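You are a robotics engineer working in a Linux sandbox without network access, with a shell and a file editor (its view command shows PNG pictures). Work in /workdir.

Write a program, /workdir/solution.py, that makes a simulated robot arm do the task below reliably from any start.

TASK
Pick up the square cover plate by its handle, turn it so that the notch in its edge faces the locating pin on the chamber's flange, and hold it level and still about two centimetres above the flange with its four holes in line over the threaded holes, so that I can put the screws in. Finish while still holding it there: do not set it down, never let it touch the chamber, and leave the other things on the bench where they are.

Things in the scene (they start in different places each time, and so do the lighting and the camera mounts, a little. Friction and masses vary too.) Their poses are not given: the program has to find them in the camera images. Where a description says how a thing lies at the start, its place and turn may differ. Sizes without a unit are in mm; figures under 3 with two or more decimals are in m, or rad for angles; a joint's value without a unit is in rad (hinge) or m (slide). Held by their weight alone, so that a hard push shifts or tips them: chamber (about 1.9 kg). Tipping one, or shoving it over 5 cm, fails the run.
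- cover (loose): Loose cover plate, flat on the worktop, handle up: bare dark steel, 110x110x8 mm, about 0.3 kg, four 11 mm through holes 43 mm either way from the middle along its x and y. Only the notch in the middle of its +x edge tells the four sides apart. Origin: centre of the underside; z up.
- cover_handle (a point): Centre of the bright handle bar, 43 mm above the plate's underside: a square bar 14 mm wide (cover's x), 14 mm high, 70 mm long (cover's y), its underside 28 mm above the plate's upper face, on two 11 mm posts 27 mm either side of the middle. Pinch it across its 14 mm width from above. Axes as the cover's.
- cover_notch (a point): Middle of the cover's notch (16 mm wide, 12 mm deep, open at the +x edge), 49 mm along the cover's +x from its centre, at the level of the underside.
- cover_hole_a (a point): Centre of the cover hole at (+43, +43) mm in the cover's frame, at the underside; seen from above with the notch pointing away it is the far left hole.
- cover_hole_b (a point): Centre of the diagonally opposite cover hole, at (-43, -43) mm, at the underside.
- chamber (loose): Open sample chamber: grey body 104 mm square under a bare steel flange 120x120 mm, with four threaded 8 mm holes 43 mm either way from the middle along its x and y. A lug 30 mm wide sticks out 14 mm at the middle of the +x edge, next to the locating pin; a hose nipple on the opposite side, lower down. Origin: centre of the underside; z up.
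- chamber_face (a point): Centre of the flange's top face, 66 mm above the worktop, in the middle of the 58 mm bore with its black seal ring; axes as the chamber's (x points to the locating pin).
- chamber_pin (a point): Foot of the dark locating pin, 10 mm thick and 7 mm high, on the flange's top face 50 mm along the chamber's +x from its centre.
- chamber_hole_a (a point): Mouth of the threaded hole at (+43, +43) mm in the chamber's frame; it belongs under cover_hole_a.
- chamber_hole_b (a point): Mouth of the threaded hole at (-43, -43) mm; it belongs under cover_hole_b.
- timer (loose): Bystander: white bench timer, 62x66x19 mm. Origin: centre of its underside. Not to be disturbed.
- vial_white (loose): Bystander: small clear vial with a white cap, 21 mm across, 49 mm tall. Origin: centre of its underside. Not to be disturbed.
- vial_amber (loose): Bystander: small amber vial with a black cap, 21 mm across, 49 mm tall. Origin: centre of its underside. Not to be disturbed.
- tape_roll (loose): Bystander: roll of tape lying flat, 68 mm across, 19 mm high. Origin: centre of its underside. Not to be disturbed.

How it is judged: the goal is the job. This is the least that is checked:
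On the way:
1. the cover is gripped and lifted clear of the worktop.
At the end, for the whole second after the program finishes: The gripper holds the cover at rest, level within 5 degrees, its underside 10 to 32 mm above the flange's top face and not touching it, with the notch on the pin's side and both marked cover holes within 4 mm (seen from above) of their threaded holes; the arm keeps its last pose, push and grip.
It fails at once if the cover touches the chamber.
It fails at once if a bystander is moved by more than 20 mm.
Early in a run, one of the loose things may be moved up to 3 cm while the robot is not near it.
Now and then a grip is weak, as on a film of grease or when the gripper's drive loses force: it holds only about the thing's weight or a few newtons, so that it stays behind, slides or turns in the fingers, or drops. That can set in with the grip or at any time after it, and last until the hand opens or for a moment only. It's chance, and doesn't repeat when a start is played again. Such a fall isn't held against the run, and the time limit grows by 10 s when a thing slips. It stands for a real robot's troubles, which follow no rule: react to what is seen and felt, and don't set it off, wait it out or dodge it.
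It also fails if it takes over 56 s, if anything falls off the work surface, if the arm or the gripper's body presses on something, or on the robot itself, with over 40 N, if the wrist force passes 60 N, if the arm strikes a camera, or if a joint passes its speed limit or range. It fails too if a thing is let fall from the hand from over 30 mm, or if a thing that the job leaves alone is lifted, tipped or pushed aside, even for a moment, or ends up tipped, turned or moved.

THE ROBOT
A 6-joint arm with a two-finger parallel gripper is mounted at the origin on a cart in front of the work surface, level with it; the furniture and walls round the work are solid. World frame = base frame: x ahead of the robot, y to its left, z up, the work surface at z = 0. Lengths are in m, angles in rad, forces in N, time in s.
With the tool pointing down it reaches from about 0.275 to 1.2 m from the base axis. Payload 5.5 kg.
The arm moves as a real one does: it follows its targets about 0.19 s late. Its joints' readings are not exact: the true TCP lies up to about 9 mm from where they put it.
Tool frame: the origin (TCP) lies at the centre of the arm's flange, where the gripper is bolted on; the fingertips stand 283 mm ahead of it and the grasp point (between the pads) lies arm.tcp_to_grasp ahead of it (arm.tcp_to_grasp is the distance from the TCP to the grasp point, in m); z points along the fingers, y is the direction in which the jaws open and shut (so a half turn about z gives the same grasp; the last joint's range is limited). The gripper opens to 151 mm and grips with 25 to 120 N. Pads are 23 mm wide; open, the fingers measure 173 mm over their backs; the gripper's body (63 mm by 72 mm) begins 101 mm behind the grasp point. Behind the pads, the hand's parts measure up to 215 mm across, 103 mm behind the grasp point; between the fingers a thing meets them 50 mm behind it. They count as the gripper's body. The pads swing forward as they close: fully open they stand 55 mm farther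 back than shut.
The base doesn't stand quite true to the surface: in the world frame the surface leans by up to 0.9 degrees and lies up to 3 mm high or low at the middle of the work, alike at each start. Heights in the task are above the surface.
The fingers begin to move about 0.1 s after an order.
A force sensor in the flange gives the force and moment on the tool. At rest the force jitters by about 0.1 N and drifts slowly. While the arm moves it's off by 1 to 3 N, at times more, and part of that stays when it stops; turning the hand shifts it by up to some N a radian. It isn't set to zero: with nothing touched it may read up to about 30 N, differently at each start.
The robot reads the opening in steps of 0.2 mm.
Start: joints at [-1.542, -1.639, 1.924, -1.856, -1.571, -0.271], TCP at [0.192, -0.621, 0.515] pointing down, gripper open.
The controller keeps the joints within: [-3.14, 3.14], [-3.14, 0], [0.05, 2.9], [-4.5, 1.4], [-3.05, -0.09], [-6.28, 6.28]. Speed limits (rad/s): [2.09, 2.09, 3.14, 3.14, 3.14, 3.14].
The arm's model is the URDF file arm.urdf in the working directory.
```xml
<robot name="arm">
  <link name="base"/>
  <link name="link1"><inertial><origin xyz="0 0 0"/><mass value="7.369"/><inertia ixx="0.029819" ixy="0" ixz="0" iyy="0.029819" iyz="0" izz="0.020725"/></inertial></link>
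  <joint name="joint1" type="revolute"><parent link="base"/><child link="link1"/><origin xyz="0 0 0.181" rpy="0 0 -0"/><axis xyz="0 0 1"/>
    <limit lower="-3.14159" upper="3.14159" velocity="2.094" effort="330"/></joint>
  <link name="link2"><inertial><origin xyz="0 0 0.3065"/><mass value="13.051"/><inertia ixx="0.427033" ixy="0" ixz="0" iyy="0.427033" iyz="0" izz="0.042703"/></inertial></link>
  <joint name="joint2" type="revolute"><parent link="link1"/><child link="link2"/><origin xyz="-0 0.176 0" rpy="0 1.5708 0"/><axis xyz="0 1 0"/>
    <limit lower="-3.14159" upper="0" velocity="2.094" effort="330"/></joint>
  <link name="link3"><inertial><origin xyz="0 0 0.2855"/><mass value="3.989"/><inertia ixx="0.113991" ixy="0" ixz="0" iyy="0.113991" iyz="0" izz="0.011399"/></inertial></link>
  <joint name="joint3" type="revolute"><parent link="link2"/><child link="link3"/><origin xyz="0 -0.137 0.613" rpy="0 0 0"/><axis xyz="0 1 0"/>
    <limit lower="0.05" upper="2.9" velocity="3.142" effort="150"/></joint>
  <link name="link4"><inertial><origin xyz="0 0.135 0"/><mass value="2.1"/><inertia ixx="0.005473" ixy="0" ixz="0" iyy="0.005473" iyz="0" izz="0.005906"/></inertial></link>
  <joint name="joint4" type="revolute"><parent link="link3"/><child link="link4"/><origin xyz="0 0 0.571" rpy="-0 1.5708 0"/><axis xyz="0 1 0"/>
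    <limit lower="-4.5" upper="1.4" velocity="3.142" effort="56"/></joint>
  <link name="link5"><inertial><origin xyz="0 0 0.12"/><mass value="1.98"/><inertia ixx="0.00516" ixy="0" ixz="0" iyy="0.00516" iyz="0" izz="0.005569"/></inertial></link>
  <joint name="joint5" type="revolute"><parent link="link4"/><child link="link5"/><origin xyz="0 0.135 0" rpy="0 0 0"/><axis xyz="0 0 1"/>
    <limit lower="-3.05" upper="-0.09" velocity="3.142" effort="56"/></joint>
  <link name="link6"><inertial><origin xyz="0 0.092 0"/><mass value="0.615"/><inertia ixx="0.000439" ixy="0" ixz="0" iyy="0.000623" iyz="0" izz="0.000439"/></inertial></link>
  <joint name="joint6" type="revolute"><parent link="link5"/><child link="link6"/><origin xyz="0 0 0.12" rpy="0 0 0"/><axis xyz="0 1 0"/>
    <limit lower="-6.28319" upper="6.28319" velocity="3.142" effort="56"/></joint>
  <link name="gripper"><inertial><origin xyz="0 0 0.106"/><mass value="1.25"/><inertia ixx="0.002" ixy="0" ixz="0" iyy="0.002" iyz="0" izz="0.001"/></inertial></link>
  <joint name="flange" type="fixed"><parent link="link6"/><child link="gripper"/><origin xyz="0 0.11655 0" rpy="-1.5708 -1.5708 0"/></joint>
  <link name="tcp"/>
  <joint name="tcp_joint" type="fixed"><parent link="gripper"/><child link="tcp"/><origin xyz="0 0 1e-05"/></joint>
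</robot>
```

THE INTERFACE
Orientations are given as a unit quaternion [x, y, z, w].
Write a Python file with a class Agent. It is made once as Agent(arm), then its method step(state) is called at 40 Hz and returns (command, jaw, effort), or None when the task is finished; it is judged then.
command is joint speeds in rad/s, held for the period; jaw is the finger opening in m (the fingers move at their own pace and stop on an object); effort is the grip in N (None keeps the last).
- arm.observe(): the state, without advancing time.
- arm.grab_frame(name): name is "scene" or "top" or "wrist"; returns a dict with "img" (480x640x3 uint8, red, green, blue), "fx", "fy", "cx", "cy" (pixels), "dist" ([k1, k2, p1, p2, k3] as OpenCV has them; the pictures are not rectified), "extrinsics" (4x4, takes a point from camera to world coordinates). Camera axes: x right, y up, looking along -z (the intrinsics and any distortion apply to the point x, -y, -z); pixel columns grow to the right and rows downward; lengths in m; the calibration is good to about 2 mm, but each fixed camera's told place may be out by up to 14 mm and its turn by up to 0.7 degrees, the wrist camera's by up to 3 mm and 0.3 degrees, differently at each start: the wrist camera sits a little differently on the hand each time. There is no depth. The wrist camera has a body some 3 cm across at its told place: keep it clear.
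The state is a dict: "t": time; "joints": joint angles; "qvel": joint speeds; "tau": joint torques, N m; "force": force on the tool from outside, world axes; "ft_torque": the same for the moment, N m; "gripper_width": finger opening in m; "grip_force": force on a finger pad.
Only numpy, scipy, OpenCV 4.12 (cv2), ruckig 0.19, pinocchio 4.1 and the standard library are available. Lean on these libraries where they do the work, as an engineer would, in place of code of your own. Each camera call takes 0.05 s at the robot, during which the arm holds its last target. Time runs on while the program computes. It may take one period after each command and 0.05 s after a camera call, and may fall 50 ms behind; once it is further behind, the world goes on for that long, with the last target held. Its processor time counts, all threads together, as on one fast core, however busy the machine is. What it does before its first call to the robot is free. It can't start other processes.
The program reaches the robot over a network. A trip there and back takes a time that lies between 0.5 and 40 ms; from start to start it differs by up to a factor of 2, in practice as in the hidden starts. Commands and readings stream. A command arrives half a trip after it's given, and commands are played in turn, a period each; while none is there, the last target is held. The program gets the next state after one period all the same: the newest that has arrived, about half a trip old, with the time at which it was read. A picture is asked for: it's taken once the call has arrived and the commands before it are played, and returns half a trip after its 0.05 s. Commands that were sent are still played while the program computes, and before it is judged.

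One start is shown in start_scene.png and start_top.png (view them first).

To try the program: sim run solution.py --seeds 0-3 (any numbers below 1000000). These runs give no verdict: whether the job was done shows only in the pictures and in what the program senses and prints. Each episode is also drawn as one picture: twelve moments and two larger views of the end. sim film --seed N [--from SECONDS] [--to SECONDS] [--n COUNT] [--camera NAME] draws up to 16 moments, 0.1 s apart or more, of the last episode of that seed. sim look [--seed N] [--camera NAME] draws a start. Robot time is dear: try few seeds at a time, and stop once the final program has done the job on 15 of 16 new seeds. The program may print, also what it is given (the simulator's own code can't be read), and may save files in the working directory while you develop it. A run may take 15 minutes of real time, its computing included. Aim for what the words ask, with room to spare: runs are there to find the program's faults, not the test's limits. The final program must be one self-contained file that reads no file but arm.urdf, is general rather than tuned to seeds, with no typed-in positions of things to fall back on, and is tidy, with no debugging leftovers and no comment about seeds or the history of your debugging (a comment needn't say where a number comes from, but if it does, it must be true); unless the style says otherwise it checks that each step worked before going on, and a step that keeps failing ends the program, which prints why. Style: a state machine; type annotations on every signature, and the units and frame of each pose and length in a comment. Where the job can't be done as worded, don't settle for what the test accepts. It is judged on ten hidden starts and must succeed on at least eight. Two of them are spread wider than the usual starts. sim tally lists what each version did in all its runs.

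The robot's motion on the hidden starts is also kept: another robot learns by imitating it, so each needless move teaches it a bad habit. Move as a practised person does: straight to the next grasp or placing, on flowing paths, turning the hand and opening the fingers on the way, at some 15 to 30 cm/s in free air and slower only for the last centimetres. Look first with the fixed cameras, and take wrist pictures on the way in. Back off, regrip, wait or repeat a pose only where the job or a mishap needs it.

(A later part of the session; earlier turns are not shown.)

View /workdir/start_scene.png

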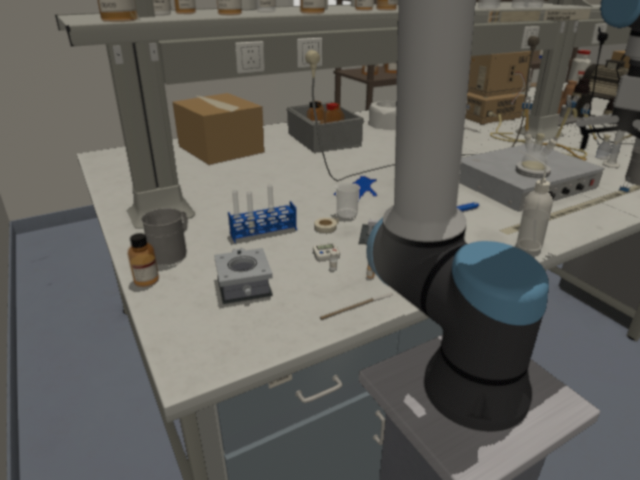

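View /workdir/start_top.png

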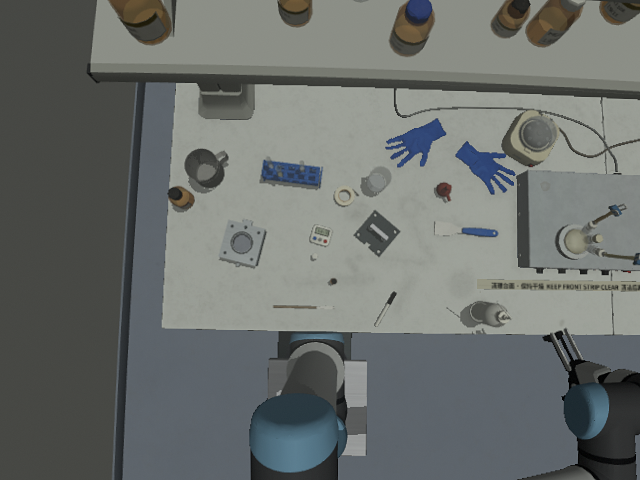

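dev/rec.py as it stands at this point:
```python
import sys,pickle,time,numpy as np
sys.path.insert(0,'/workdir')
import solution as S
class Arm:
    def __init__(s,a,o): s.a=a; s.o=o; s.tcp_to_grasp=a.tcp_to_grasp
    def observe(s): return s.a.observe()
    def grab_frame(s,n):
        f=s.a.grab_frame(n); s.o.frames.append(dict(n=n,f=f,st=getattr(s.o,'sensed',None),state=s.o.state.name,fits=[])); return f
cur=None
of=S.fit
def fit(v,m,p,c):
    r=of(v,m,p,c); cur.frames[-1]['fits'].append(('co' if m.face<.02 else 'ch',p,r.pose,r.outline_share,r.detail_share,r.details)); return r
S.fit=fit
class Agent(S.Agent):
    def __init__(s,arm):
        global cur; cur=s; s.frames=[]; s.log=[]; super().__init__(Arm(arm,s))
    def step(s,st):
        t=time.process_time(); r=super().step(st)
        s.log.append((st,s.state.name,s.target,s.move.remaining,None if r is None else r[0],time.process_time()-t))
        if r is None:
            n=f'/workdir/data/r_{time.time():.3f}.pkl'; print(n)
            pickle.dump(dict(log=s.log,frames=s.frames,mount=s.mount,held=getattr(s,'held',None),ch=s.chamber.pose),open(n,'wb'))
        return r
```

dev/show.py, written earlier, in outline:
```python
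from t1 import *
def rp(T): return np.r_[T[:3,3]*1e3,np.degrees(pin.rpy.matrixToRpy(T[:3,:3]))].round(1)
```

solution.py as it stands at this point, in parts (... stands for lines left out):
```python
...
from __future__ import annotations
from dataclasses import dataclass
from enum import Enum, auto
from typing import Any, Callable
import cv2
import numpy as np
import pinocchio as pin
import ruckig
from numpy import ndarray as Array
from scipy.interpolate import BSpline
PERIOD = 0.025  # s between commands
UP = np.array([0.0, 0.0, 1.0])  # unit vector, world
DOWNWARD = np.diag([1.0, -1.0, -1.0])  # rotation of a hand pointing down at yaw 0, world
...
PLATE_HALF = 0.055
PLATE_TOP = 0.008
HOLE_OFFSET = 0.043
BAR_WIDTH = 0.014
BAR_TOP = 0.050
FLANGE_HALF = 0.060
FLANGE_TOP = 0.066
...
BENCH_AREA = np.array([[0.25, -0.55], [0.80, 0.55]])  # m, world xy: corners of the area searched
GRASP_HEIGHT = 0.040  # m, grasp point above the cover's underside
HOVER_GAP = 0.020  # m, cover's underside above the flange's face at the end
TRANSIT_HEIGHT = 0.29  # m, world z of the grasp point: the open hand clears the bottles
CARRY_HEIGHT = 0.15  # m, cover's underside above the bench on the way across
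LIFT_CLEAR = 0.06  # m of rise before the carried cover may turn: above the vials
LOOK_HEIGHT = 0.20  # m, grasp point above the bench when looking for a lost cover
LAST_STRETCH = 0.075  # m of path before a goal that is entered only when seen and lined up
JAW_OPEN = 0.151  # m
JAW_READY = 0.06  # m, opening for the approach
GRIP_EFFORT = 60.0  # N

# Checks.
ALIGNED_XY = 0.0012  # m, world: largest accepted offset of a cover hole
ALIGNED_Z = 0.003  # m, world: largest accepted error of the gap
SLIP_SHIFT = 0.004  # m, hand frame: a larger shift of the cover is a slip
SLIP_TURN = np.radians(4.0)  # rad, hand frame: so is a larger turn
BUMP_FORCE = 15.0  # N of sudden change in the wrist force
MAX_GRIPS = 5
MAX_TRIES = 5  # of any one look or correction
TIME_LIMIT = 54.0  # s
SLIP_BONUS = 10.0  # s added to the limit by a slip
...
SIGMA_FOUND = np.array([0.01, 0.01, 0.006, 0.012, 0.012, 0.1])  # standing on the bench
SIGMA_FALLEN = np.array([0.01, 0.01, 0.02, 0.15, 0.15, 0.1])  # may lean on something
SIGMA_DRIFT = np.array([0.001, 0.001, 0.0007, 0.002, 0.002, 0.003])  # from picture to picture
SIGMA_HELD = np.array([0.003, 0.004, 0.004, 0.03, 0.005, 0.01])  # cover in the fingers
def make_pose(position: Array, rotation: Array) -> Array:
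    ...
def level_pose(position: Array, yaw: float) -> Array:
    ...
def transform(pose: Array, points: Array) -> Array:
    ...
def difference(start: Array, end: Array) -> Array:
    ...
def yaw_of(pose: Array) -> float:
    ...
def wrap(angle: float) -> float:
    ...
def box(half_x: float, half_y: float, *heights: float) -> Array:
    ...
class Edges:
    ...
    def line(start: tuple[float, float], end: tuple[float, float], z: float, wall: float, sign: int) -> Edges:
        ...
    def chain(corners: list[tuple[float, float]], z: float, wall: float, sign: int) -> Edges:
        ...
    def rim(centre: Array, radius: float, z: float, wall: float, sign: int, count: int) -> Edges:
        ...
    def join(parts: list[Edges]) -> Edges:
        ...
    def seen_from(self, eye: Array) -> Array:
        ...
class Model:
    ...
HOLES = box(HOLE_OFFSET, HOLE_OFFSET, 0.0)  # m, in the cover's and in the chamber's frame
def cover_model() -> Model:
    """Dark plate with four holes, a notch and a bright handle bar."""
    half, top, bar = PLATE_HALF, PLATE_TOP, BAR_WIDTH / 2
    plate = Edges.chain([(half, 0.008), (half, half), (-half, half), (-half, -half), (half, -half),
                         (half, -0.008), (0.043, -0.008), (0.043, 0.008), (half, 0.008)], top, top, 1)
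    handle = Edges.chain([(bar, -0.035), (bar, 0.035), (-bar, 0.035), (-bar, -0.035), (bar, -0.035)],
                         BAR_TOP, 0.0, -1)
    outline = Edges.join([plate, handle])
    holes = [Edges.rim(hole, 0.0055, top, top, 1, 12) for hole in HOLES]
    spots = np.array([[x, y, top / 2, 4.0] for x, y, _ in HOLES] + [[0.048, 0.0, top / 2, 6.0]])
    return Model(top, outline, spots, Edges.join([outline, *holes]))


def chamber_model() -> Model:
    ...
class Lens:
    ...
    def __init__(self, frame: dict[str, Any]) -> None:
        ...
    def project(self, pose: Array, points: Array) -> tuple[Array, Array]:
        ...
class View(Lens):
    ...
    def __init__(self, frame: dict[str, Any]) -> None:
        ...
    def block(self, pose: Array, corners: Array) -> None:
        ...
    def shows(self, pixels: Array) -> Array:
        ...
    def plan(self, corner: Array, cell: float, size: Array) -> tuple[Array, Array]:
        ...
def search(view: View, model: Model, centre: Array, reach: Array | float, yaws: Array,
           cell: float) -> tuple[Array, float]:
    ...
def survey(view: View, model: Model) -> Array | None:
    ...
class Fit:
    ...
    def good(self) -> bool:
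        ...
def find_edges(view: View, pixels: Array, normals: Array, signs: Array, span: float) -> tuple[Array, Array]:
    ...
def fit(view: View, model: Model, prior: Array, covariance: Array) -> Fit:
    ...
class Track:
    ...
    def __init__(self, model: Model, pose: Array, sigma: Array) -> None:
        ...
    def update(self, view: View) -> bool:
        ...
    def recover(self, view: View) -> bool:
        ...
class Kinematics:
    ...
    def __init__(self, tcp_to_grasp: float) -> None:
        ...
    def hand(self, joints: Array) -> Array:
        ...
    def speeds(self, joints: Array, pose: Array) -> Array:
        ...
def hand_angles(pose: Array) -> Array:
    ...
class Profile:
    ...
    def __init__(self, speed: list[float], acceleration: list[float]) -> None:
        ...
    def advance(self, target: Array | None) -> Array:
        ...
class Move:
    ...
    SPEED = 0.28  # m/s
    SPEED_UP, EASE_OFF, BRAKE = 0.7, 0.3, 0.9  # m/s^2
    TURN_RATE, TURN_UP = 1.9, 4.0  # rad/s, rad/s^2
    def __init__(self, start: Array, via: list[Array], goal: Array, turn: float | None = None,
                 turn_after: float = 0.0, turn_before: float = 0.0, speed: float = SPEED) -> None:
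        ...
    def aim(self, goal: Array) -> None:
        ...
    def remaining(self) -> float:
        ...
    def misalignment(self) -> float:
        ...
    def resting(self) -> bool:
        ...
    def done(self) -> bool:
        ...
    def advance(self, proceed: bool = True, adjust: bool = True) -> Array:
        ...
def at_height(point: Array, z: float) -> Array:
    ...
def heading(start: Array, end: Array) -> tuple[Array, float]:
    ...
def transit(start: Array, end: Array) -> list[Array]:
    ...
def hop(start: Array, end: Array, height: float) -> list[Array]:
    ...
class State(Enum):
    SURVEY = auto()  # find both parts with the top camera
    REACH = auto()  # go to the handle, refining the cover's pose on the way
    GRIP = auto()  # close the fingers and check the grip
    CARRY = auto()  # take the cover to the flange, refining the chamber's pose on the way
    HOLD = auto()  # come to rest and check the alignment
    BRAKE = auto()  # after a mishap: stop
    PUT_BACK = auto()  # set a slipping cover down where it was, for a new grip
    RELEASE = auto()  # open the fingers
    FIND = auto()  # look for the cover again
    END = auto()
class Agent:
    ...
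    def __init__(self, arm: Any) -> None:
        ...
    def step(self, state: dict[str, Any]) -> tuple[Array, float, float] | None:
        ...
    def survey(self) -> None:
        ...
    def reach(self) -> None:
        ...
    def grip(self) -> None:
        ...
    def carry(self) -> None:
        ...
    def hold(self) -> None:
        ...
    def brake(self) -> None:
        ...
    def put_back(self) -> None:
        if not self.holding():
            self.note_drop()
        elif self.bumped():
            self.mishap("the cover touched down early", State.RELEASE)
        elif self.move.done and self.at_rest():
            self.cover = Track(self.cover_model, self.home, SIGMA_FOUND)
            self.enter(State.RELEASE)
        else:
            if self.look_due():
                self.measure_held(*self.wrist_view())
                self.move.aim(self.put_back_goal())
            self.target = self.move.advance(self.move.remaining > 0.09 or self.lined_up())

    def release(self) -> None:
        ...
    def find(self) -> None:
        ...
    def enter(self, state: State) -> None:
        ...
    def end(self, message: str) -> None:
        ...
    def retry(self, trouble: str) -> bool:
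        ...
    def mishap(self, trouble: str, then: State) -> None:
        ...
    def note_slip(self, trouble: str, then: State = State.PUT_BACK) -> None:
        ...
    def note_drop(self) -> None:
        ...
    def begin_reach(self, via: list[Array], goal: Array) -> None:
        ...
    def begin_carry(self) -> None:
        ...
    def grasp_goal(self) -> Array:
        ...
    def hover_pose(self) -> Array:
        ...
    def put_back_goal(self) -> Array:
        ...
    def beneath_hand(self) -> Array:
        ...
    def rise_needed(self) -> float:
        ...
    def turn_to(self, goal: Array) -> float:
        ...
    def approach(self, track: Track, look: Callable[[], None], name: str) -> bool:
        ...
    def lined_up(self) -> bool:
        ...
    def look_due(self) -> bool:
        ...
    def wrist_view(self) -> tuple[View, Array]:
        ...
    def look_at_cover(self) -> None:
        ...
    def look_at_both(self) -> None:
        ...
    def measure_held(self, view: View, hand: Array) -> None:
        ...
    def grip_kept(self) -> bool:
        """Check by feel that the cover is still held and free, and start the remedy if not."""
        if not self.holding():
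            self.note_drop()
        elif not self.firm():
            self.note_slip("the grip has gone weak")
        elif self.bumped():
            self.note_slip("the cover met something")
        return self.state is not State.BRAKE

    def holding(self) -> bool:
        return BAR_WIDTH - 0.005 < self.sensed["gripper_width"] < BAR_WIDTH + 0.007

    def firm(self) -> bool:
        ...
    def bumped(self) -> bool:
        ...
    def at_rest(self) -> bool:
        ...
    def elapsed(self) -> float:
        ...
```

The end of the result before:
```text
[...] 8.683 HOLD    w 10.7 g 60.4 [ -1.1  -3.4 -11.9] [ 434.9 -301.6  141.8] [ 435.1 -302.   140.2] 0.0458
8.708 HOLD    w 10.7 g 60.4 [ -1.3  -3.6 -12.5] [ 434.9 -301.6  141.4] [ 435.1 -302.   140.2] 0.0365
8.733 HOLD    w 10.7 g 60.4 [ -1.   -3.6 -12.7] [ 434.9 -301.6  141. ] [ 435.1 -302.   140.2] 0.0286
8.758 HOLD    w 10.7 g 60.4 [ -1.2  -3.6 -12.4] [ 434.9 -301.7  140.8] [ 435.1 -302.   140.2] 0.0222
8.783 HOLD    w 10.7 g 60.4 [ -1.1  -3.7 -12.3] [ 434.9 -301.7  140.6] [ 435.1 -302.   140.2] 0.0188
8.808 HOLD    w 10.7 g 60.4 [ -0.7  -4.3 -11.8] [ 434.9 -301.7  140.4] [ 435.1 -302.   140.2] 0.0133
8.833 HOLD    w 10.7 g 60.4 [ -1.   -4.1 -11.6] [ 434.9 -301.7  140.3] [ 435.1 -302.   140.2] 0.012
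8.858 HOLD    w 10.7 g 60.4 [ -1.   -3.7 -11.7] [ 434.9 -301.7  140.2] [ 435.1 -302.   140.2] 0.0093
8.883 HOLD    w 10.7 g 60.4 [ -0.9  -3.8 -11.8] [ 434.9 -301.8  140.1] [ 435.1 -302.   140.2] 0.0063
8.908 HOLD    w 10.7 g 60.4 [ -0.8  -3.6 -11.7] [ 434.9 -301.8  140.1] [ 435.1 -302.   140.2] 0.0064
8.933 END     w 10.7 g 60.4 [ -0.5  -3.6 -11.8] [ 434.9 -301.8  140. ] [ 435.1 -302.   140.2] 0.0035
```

```bash
cd /workdir; python3 - <<'E'
s=open('solution.py').read()
s=s.replace('''        elif self.bumped():
            self.note_slip("the cover met something")''','''        elif self.rise_needed() < LIFT_CLEAR / 2 and self.bumped():  # on the bench, the squeeze presses down
            self.note_slip("the cover met something")''')
s=s.replace("BAR_WIDTH - 0.005 <","BAR_WIDTH - 0.007 <").replace("GRIP_EFFORT = 60.0","GRIP_EFFORT = 50.0")
open('solution.py','w').write(s)
E
sim run dev/rec.py --seeds 3-8; python3 dev/show.py -6 -5 -4 -3 -2 -1
```

```text
seed 3: ran (9.32 s)
  peaks (forces smoothed over 0.04 s; joint_speed as a share of its limit): {'wrist_N': 15.45, 'joint_speed': 0.73}
  printed:
    8.0 s: holding the cover 21.1 mm above the flange, holes within 0.4 mm
    /workdir/data/r_1799222003.543.pkl
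seed 4: ran (9.82 s)
  peaks (forces smoothed over 0.04 s; joint_speed as a share of its limit): {'wrist_N': 13.63, 'joint_speed': 0.67}
  printed:
    8.5 s: holding the cover 20.0 mm above the flange, holes within 0.4 mm
    /workdir/data/r_1799222008.589.pkl
seed 5: ran (8.32 s)
  peaks (forces smoothed over 0.04 s; joint_speed as a share of its limit): {'wrist_N': 12.52, 'joint_speed': 0.27}
  printed:
    7.0 s: holding the cover 20.0 mm above the flange, holes within 0.2 mm
    /workdir/data/r_1799222004.317.pkl
seed 6: ran (10.88 s)
  peaks (forces smoothed over 0.04 s; joint_speed as a share of its limit): {'wrist_N': 16.12, 'joint_speed': 0.36}
  printed:
    9.5 s: holding the cover 20.1 mm above the flange, holes within 0.3 mm
    /workdir/data/r_1799222009.688.pkl
seed 7: ran (8.92 s)
  peaks (forces smoothed over 0.04 s; joint_speed as a share of its limit): {'wrist_N': 13.55, 'joint_speed': 0.29}
  printed:
    7.6 s: holding the cover 20.1 mm above the flange, holes within 0.3 mm
    /workdir/data/r_1799222046.568.pkl
seed 8: ran (10.08 s)
  peaks (forces smoothed over 0.04 s; joint_speed as a share of its limit): {'wrist_N': 12.74, 'joint_speed': 0.59}
  printed:
    8.7 s: holding the cover 19.9 mm above the flange, holes within 0.4 mm
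    /workdir/data/r_1799222056.915.pkl
seed 3 drawn, picture: /workdir/pics/film_11_3.png
seed 4 drawn, picture: /workdir/pics/film_11_4.png
seed 5 drawn, picture: /workdir/pics/film_11_5.png
seed 6 drawn, picture: /workdir/pics/film_11_6.png
seed 7 drawn, picture: /workdir/pics/film_11_7.png
seed 8 drawn, picture: /workdir/pics/film_11_8.png
6 run
data/r_1799222003.543.pkl
[('REACH', 0.05), ('GRIP', 3.22), ('CARRY', 3.64), ('HOLD', 7.58), ('END', 7.96)] cpu [0.066 0.078 0.096 0.283]
  1.91 REACH  co 0.92 1.00  24 [ 448.  -249.5    7.8    0.1    0.8 -176.4] 
  2.28 REACH  co 0.97 0.88  24 [ 448.  -248.9    8.3    0.2    0.8 -176.4] 
  2.67 REACH  co 0.97 1.00  24 [ 447.7 -248.5    8.9    0.3    0.8 -176.4] 
  3.64 GRIP   co 0.96 1.00  24 [  -0.3    0.2   40.5 -179.6   -0.8   90. ] held
  4.29 CARRY  co 0.93 1.00  24 [  -0.3    0.3   40.6 -179.4   -0.8   90. ] held
  5.42 CARRY  co 0.93 0.92  24 [ -0.3   0.2  40.5 180.   -0.8  90.1] held
  6.20 CARRY  co 0.91 0.83  24 [ -0.4   0.2  39.7 178.7  -0.9  90. ] held
  6.20 CARRY  ch 0.78 1.00 123 [525.9 137.3   6.8  -0.5  -0.4   4.2] 
  6.51 CARRY  co 0.89 0.83  24 [ -0.4   0.3  39.  177.5  -0.8  90. ] held
  6.51 CARRY  ch 0.53 0.99  89 [526.2 137.9   7.   -0.6  -0.3   4.1] 
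  6.81 CARRY  co 0.99 0.79  24 [  -0.3    0.2   40.6 -179.3   -0.8   90.1] held
  6.81 CARRY  ch 0.16 1.00  49 [526.1 138.5   7.   -0.6  -0.4   4.1] 
  6.81 CARRY  ch 0.14 1.00  49 [525.6 139.1   6.8  -0.   -0.    4. ] 
  7.96 HOLD   co 0.88 0.75  24 [ -0.4   0.2  39.3 178.1  -0.9  90. ] held
data/r_1799222004.317.pkl
[('REACH', 0.05), ('GRIP', 3.74), ('CARRY', 4.17), ('HOLD', 6.57), ('END', 6.97)] cpu [0.052 0.061 0.074 0.307]
  2.43 REACH  co 0.86 1.00  45 [ 540.8 -105.7    5.     0.    -0.6  -54.2] 
  2.81 REACH  co 0.86 0.94  48 [ 540.8 -104.2    5.1    0.1   -0.5  -54.3] 
  3.19 REACH  co 0.88 1.00  24 [ 540.2 -103.6    4.9    0.3   -0.5  -54.2] 
  4.17 GRIP   co 0.97 1.00  24 [  -0.2    2.3   40.5 -179.7    0.5   90.2] held
  4.78 CARRY  co 1.00 1.00  24 [  -0.2    2.    40.3 -179.7    0.5   90.3] held
  5.53 CARRY  co 1.00 1.00  24 [  -0.2    1.9   40.2 -179.7    0.5   90.3] held
  5.53 CARRY  ch 0.82 0.98 122 [477.9 118.5   2.6  -0.3  -0.6 -12.9] 
  5.76 CARRY  co 0.94 0.96  24 [  -0.2    1.9   40.3 -179.7    0.5   90.3] held
  5.76 CARRY  ch 0.85 1.00  86 [477.2 119.3   2.9  -0.4  -0.6 -12.9] 
  6.06 CARRY  co 0.96 1.00  24 [  -0.2    1.9   40.3 -179.7    0.5   90.3] held
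  6.06 CARRY  ch 0.92 1.00  50 [477.2 120.2   3.5  -0.4  -0.7 -12.8] 
  6.97 HOLD   co 0.99 1.00  24 [  -0.2    2.    40.2 -179.6    0.5   90.3] held
data/r_1799222008.589.pkl
[('REACH', 0.05), ('GRIP', 4.27), ('CARRY', 4.69), ('HOLD', 8.11), ('END', 8.46)] cpu [0.053 0.063 0.069 0.301]
  2.96 REACH  co 0.98 1.00  48 [ 506.6   99.7    3.3    0.5    0.3 -152.6] 
  3.33 REACH  co 0.95 1.00  48 [ 506.7  101.1    3.1    0.5    0.3 -152.6] 
  3.72 REACH  co 0.98 1.00  24 [ 506.4  101.8    2.9    0.5    0.3 -152.6] 
  4.69 GRIP   co 1.00 1.00  24 [   0.2    1.    40.7 -179.5   -0.3  -90.1] held
  5.45 CARRY  co 1.00 1.00  24 [   0.1    0.9   40.7 -179.4   -0.2  -90.2] held
  6.83 CARRY  co 0.99 1.00  24 [   0.2    0.9   40.9 -179.3   -0.2  -90.2] held
  6.83 CARRY  ch 1.00 0.97 116 [ 586.6 -125.9    6.7   -0.2   -0.9  -24.4] 
  7.20 CARRY  co 0.93 0.96  24 [   0.2    0.9   40.7 -179.3   -0.2  -90.2] held
  7.20 CARRY  ch 1.00 0.98  89 [ 586.5 -126.9    6.6   -0.1   -0.9  -24.3] 
  7.58 CARRY  co 0.96 1.00  24 [   0.2    0.9   40.8 -179.3   -0.2  -90.1] held
  7.58 CARRY  ch 0.91 1.00  40 [ 586.7 -127.     6.1   -0.1   -0.9  -24.4] 
  8.46 HOLD   co 0.96 0.88  24 [   0.2    1.    40.8 -179.3   -0.2  -90.1] held
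data/r_1799222009.688.pkl
[('REACH', 0.06), ('GRIP', 4.85), ('CARRY', 5.28), ('HOLD', 9.15), ('END', 9.53)] cpu [0.066 0.071 0.071 0.327]
  3.53 REACH  co 0.01 0.08  24 [451.4 221.   -0.1  -0.    0.  -20. ] 
  3.90 REACH  co 0.99 0.96  24 [504.7 274.8   5.7  -0.1  -0.3 -38.2] 
  4.28 REACH  co 0.92 1.00  24 [504.1 275.    6.3  -0.1  -0.6 -38.4] 
  5.28 GRIP   co 0.96 0.96  24 [   0.2    0.9   40.7 -180.     0.6  -90. ] held
  5.88 CARRY  co 1.00 1.00  24 [   0.1    1.1   40.8 -179.8    0.6  -90. ] held
  6.67 CARRY  co 1.00 1.00  24 [   0.1    1.1   40.8 -179.7    0.6  -90. ] held
  7.66 CARRY  co 0.97 1.00  24 [   0.1    1.2   40.8 -179.8    0.7  -90.1] held
  7.66 CARRY  ch 0.29 1.00  76 [ 515.2 -246.4   11.2   -0.1   -0.1   -7.6] 
  7.90 CARRY  co 0.99 1.00  24 [   0.1    1.2   40.8 -179.8    0.7  -90.1] held
  7.90 CARRY  ch 0.32 1.00 104 [ 515.2 -246.8   11.4   -0.    -0.2   -7.6] 
  8.28 CARRY  co 0.94 1.00  24 [   0.1    1.2   40.8 -179.8    0.7  -90. ] held
  8.28 CARRY  ch 0.83 1.00  37 [ 514.8 -247.2   10.5   -0.1   -0.    -7.5] 
  9.53 HOLD   co 0.93 0.92  24 [   0.1    1.2   40.7 -179.8    0.8  -90. ] held
data/r_1799222046.568.pkl
[('REACH', 0.05), ('GRIP', 3.83), ('CARRY', 4.26), ('HOLD', 7.17), ('END', 7.58)] cpu [0.046 0.056 0.064 0.28 ]
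  2.53 REACH  co 0.98 0.94  48 [573.5 -93.1   7.4   0.3  -0.4 -96.7] 
  2.91 REACH  co 0.93 0.96  48 [573.9 -92.1   7.7   0.4  -0.4 -96.8] 
  3.28 REACH  co 0.97 1.00  24 [573.7 -91.4   7.7   0.6  -0.4 -96.8] 
  4.26 GRIP   co 0.99 0.88  24 [  -0.4    0.5   40.8 -179.4    0.4   89.9] held
  4.87 CARRY  co 1.00 0.96  24 [  -0.2    0.4   40.7 -179.2    0.4   89.9] held
  5.64 CARRY  co 0.99 1.00  24 [  -0.3    0.4   40.8 -179.2    0.4   89.8] held
  6.04 CARRY  co 0.99 1.00  24 [  -0.3    0.4   40.8 -179.3    0.4   89.9] held
  6.04 CARRY  ch 0.92 0.97 116 [536.4 259.5   4.9  -0.2  -0.4 -16.1] 
  6.27 CARRY  co 0.97 1.00  24 [  -0.3    0.4   40.8 -179.2    0.3   89.9] held
  6.27 CARRY  ch 0.78 0.97 116 [536.4 260.    5.4  -0.3  -0.5 -16.1] 
  6.62 CARRY  co 0.97 0.83  24 [  -0.3    0.3   40.8 -179.2    0.4   89.9] held
  6.62 CARRY  ch 0.90 1.00  50 [536.2 260.7   5.3  -0.3  -0.5 -16.1] 
  7.58 HOLD   co 0.93 1.00  24 [  -0.2    0.4   40.6 -179.1    0.4   89.9] held
data/r_1799222056.915.pkl
[('REACH', 0.05), ('GRIP', 4.76), ('CARRY', 5.18), ('HOLD', 8.35), ('END', 8.72)] cpu [0.057 0.069 0.101 0.272]
  3.46 REACH  co 1.00 0.96  24 [590.5 247.    5.3   0.3  -0.1 -80.6] 
  3.83 REACH  co 0.99 0.88  24 [590.3 247.8   5.1   0.4  -0.2 -80.8] 
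  4.21 REACH  co 0.99 0.92  24 [589.3 247.7   4.7   0.5  -0.2 -80.8] 
  5.18 GRIP   co 1.00 0.96  24 [   0.6   -0.3   40.2 -179.4    0.2  -90. ] held
  5.79 CARRY  co 1.00 1.00  24 [   0.6   -0.2   40.  -179.2    0.2  -89.9] held
  6.57 CARRY  co 0.99 1.00  24 [   0.5   -0.2   40.  -179.2    0.2  -89.9] held
  7.29 CARRY  co 0.99 1.00  24 [   0.5   -0.1   40.2 -179.2    0.2  -89.9] held
  7.29 CARRY  ch 0.57 0.92  78 [ 490.8 -190.     8.4    0.     0.    16.1] 
  7.53 CARRY  co 0.94 1.00  24 [   0.5   -0.1   40.2 -179.2    0.2  -89.9] held
  7.53 CARRY  ch 0.33 0.97 105 [ 490.8 -190.6    8.5   -0.1   -0.1   16. ] 
  7.53 CARRY  ch 0.34 0.98 105 [ 490.8 -190.6    8.4   -0.1   -0.1   16. ] 
  7.83 CARRY  co 0.97 0.88  24 [   0.5   -0.1   40.1 -179.2    0.2  -89.9] held
  7.83 CARRY  ch 0.83 1.00  48 [ 490.8 -191.1    8.9   -0.2   -0.1   15.8] 
  8.72 HOLD   co 0.99 0.88  24 [   0.5   -0.1   40.1 -179.2    0.2  -89.9] held
```

```bash
cd /workdir; python3 dev/show.py -6 -3 >/dev/null
```

View /workdir/m.png

View /workdir/pics/film_11_3.png

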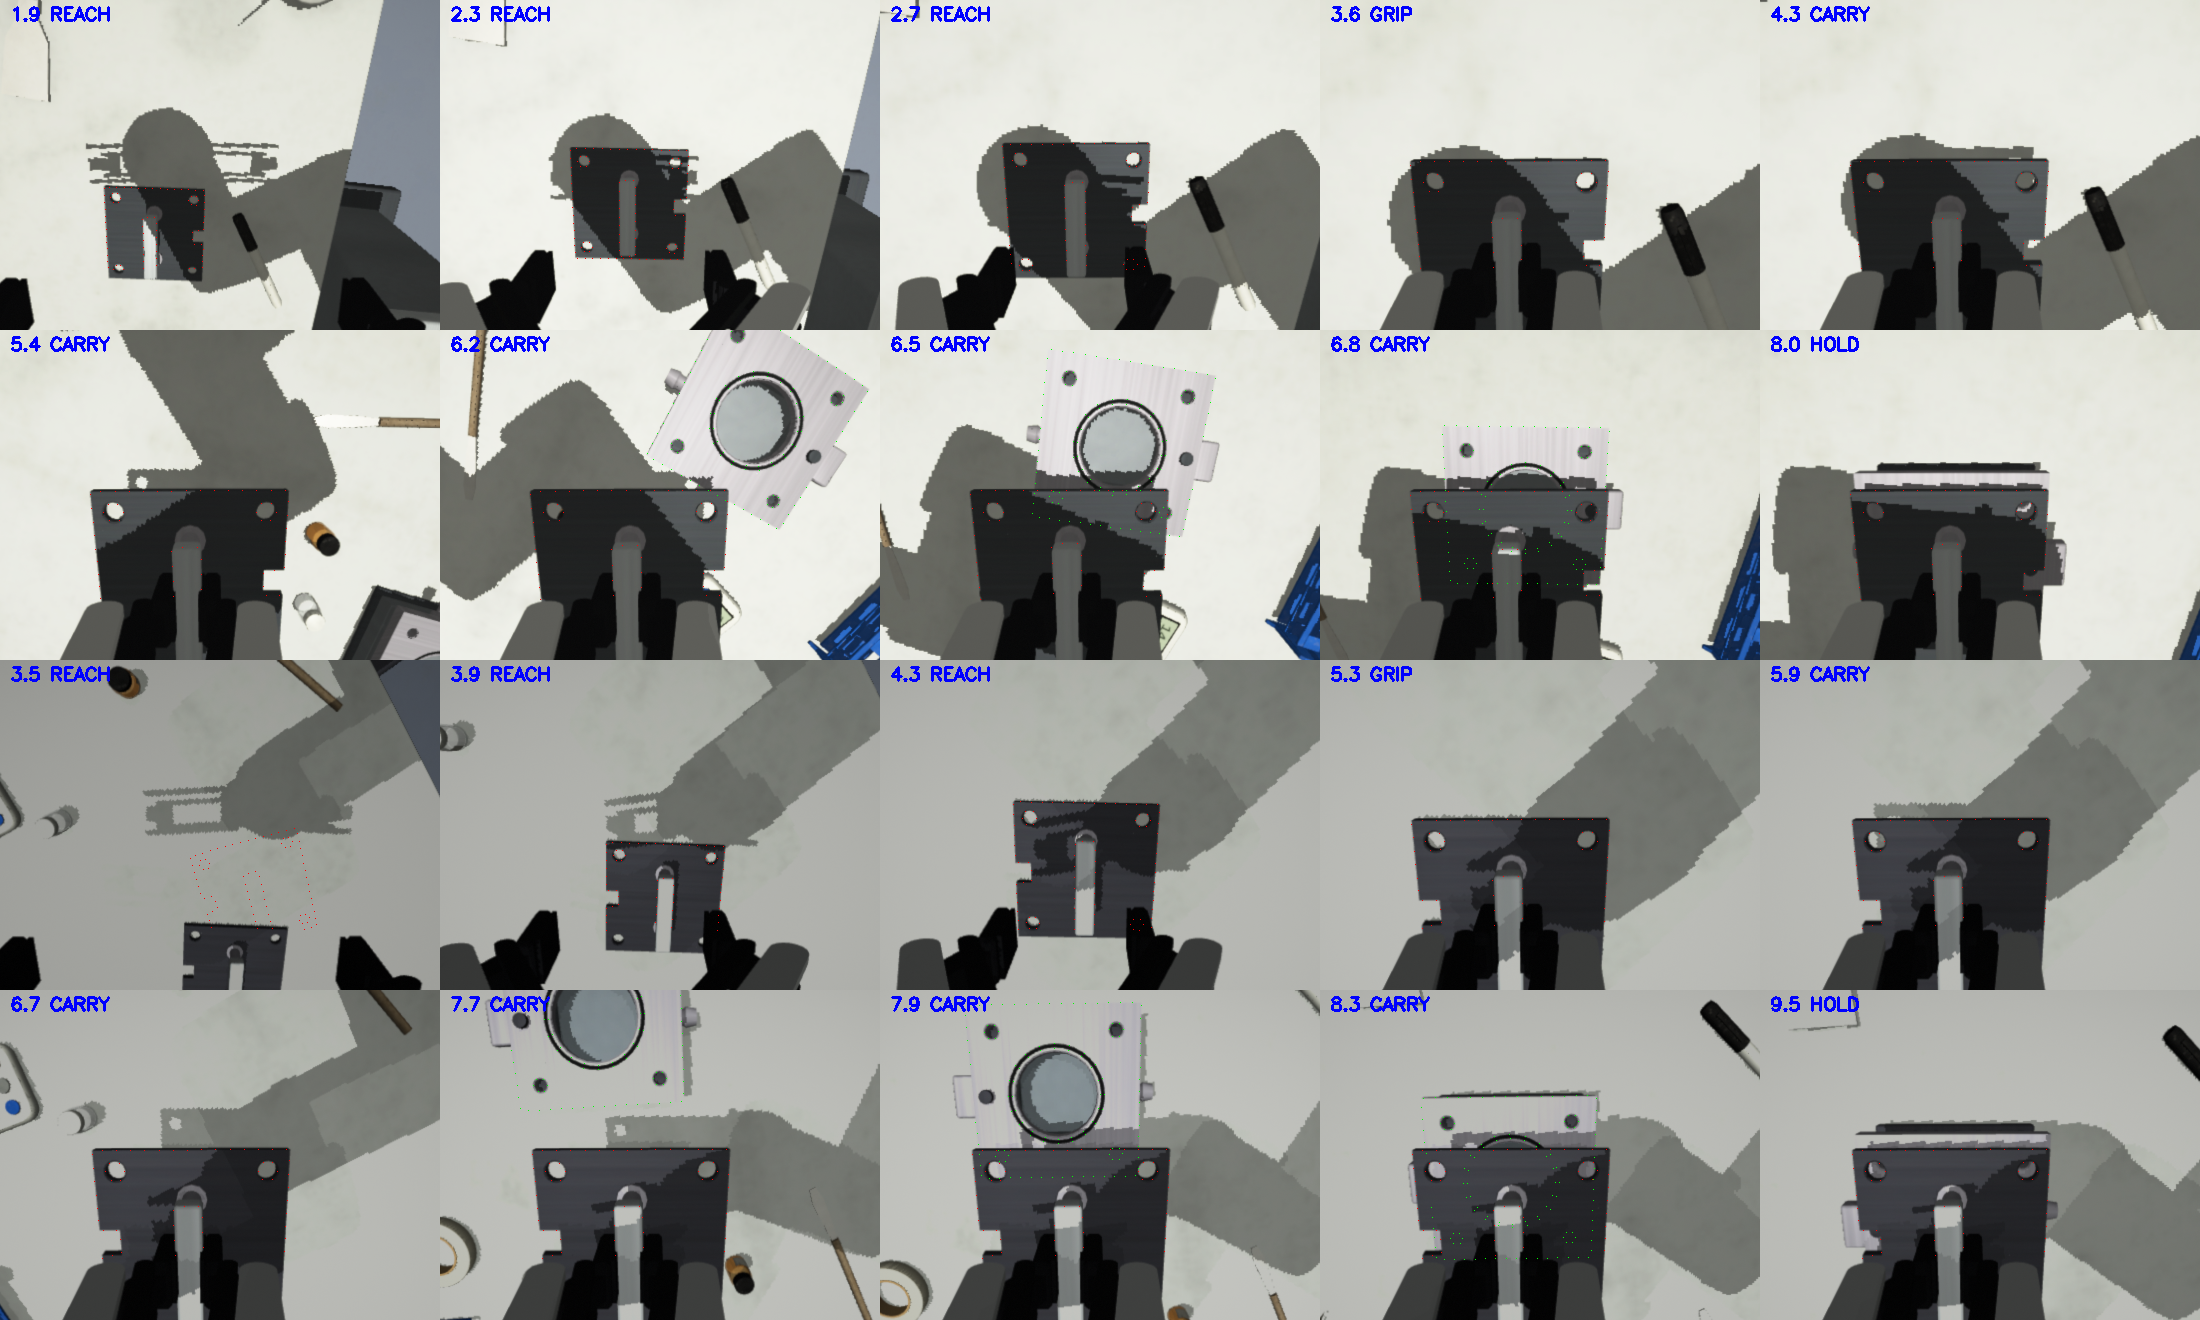

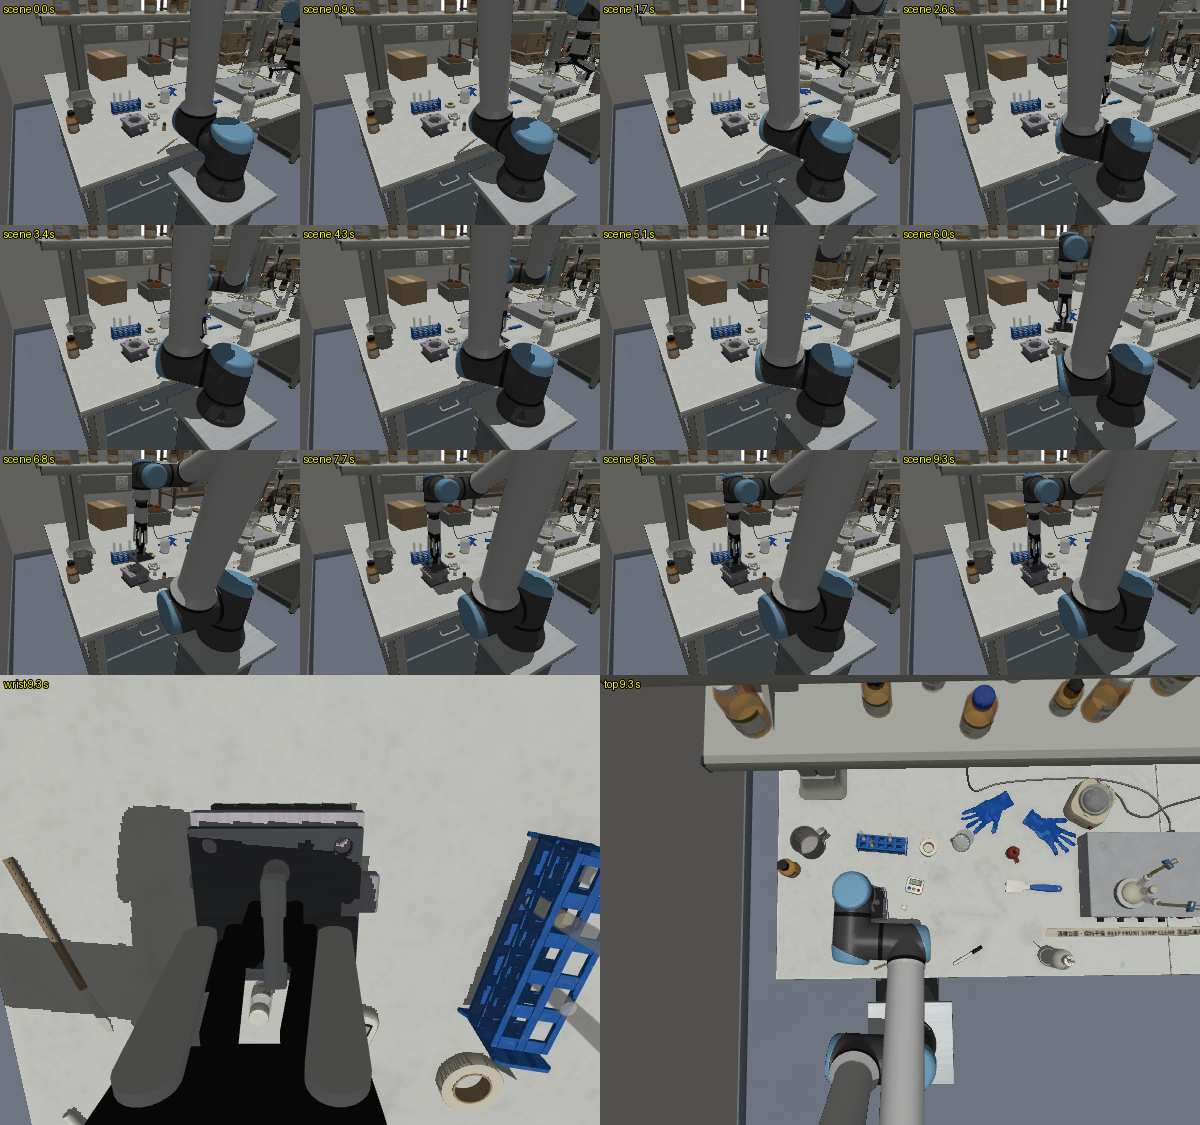

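```bash
cd /workdir; python3 - <<'E'
s=open('solution.py').read()
s=s.replace('''    handle = Edges.chain([(bar, -0.035), (bar, 0.035), (-bar, 0.035), (-bar, -0.035), (bar, -0.035)],
                         BAR_TOP, 0.0, -1)
    outline = Edges.join([plate, handle])
''','''    # The bar's ends are left out: in shade they cannot be told from its top.
    outline = Edges.join([plate, Edges.line((bar, -0.033), (bar, 0.033), BAR_TOP, 0.0, -1),
                          Edges.line((-bar, 0.033), (-bar, -0.033), BAR_TOP, 0.0, -1)])
''')
open('solution.py','w').write(s)
E
cat > dev/t3.py <<'E'
from show import *
import solution
def mk(F,D):
    v=View(F['f']); hand=v.pose@np.linalg.inv(D['mount']); half=F['st']['gripper_width']/2
    v.block(hand, np.r_[box(0.014, half + 0.016, 0.02), box(0.02, half + 0.042, -0.037, -0.14)]); return v,hand
if __name__=='__main__':
  tiles=[]
  for p in sorted(glob.glob('data/r_*')):
    D=pickle.load(open(p,'rb')); o=[];o2=[]
    for F in D['frames'][2:]:
        if not F['fits']: continue
        v,hand=mk(F,D); f=F['fits'][0]
        if F['state'] in('GRIP','CARRY','HOLD'):
            r=fit(v,CO,f[2],np.diag(np.array([.003,.004,.004,.06,.005,.01])**2)); x=rp(np.linalg.inv(hand)@r.pose); o.append(f"{x[2]:.1f}/{(x[3]%360)-180:+.1f}")
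        elif f[3]>.3:
            r=fit(v,CO,level_pose(f[2][:3,3],yaw_of(f[2])),np.diag(SIGMA_FOUND**2)); o2.append(f"{r.pose[2,3]*1e3:.1f}({r.detail_share:.2f})")
    print(*o2,'|',*o)
    k=4; im=cv2.resize(F['f']['img'][115:235,180:420,::-1],None,fx=k,fy=k,interpolation=cv2.INTER_CUBIC); im=(255*(im/255.)**.7).astype('u1')
    for q in v.project(D['ch'],CH.edges.points)[0]: cv2.circle(im,tuple(np.rint((q-[180,115]+.5)*k).astype(int).tolist()),1,(0,255,0),-1)
    tiles.append(im)
  tiles=tiles[-8:]
  cv2.imwrite('m.png',np.vstack([np.hstack(tiles[i:i+2]) for i in range(0,8,2)]))
E
python3 dev/t3.py
```

View /workdir/m.png

```text
8.2(0.88) 8.1(0.90) 6.7(0.96) 6.3(0.92) | 41.2/-0.6 40.4/-0.8 42.9/-0.8 42.8/-1.3 42.8/-1.1 42.9/-1.0 42.8/-1.0
14.3(0.46) 4.6(0.92) | 45.0/+0.6 45.3/+0.6 45.3/+0.6 45.4/+0.6 45.3/+0.7 45.3/+0.6 45.4/+0.1
8.4(1.00) 8.6(0.88) 9.2(1.00) | 40.5/+0.3 40.8/+0.9 40.7/+0.5 40.4/+0.1 40.4/+0.3 40.8/+1.2 40.6/+0.7
5.2(1.00) 5.3(0.96) 4.7(1.00) | 40.4/+0.2 40.2/+0.0 40.0/-0.2 40.1/-0.1 40.1/-0.2 40.3/+0.6
3.5(1.00) 3.3(1.00) 2.7(1.00) | 40.6/+0.9 40.7/+0.7 40.7/+1.0 40.5/+1.1 40.7/+0.9 40.8/+0.5
6.0(0.96) 6.5(1.00) | 40.5/+0.5 40.6/+0.5 40.6/+0.6 40.6/+0.6 40.6/+0.7 40.6/+0.6 40.7/+0.1
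7.6(0.94) 7.8(0.96) 7.6(1.00) | 40.8/+0.5 40.6/+0.5 40.6/+0.3 40.5/+0.2 40.6/+0.3 40.7/+0.6 40.7/+1.0
6.1(0.96) 5.0(0.92) 4.5(0.92) | 40.0/+0.9 39.9/+1.0 39.8/+1.2 40.0/+1.0 40.1/+1.0 40.1/+0.8 40.1/+0.6
```

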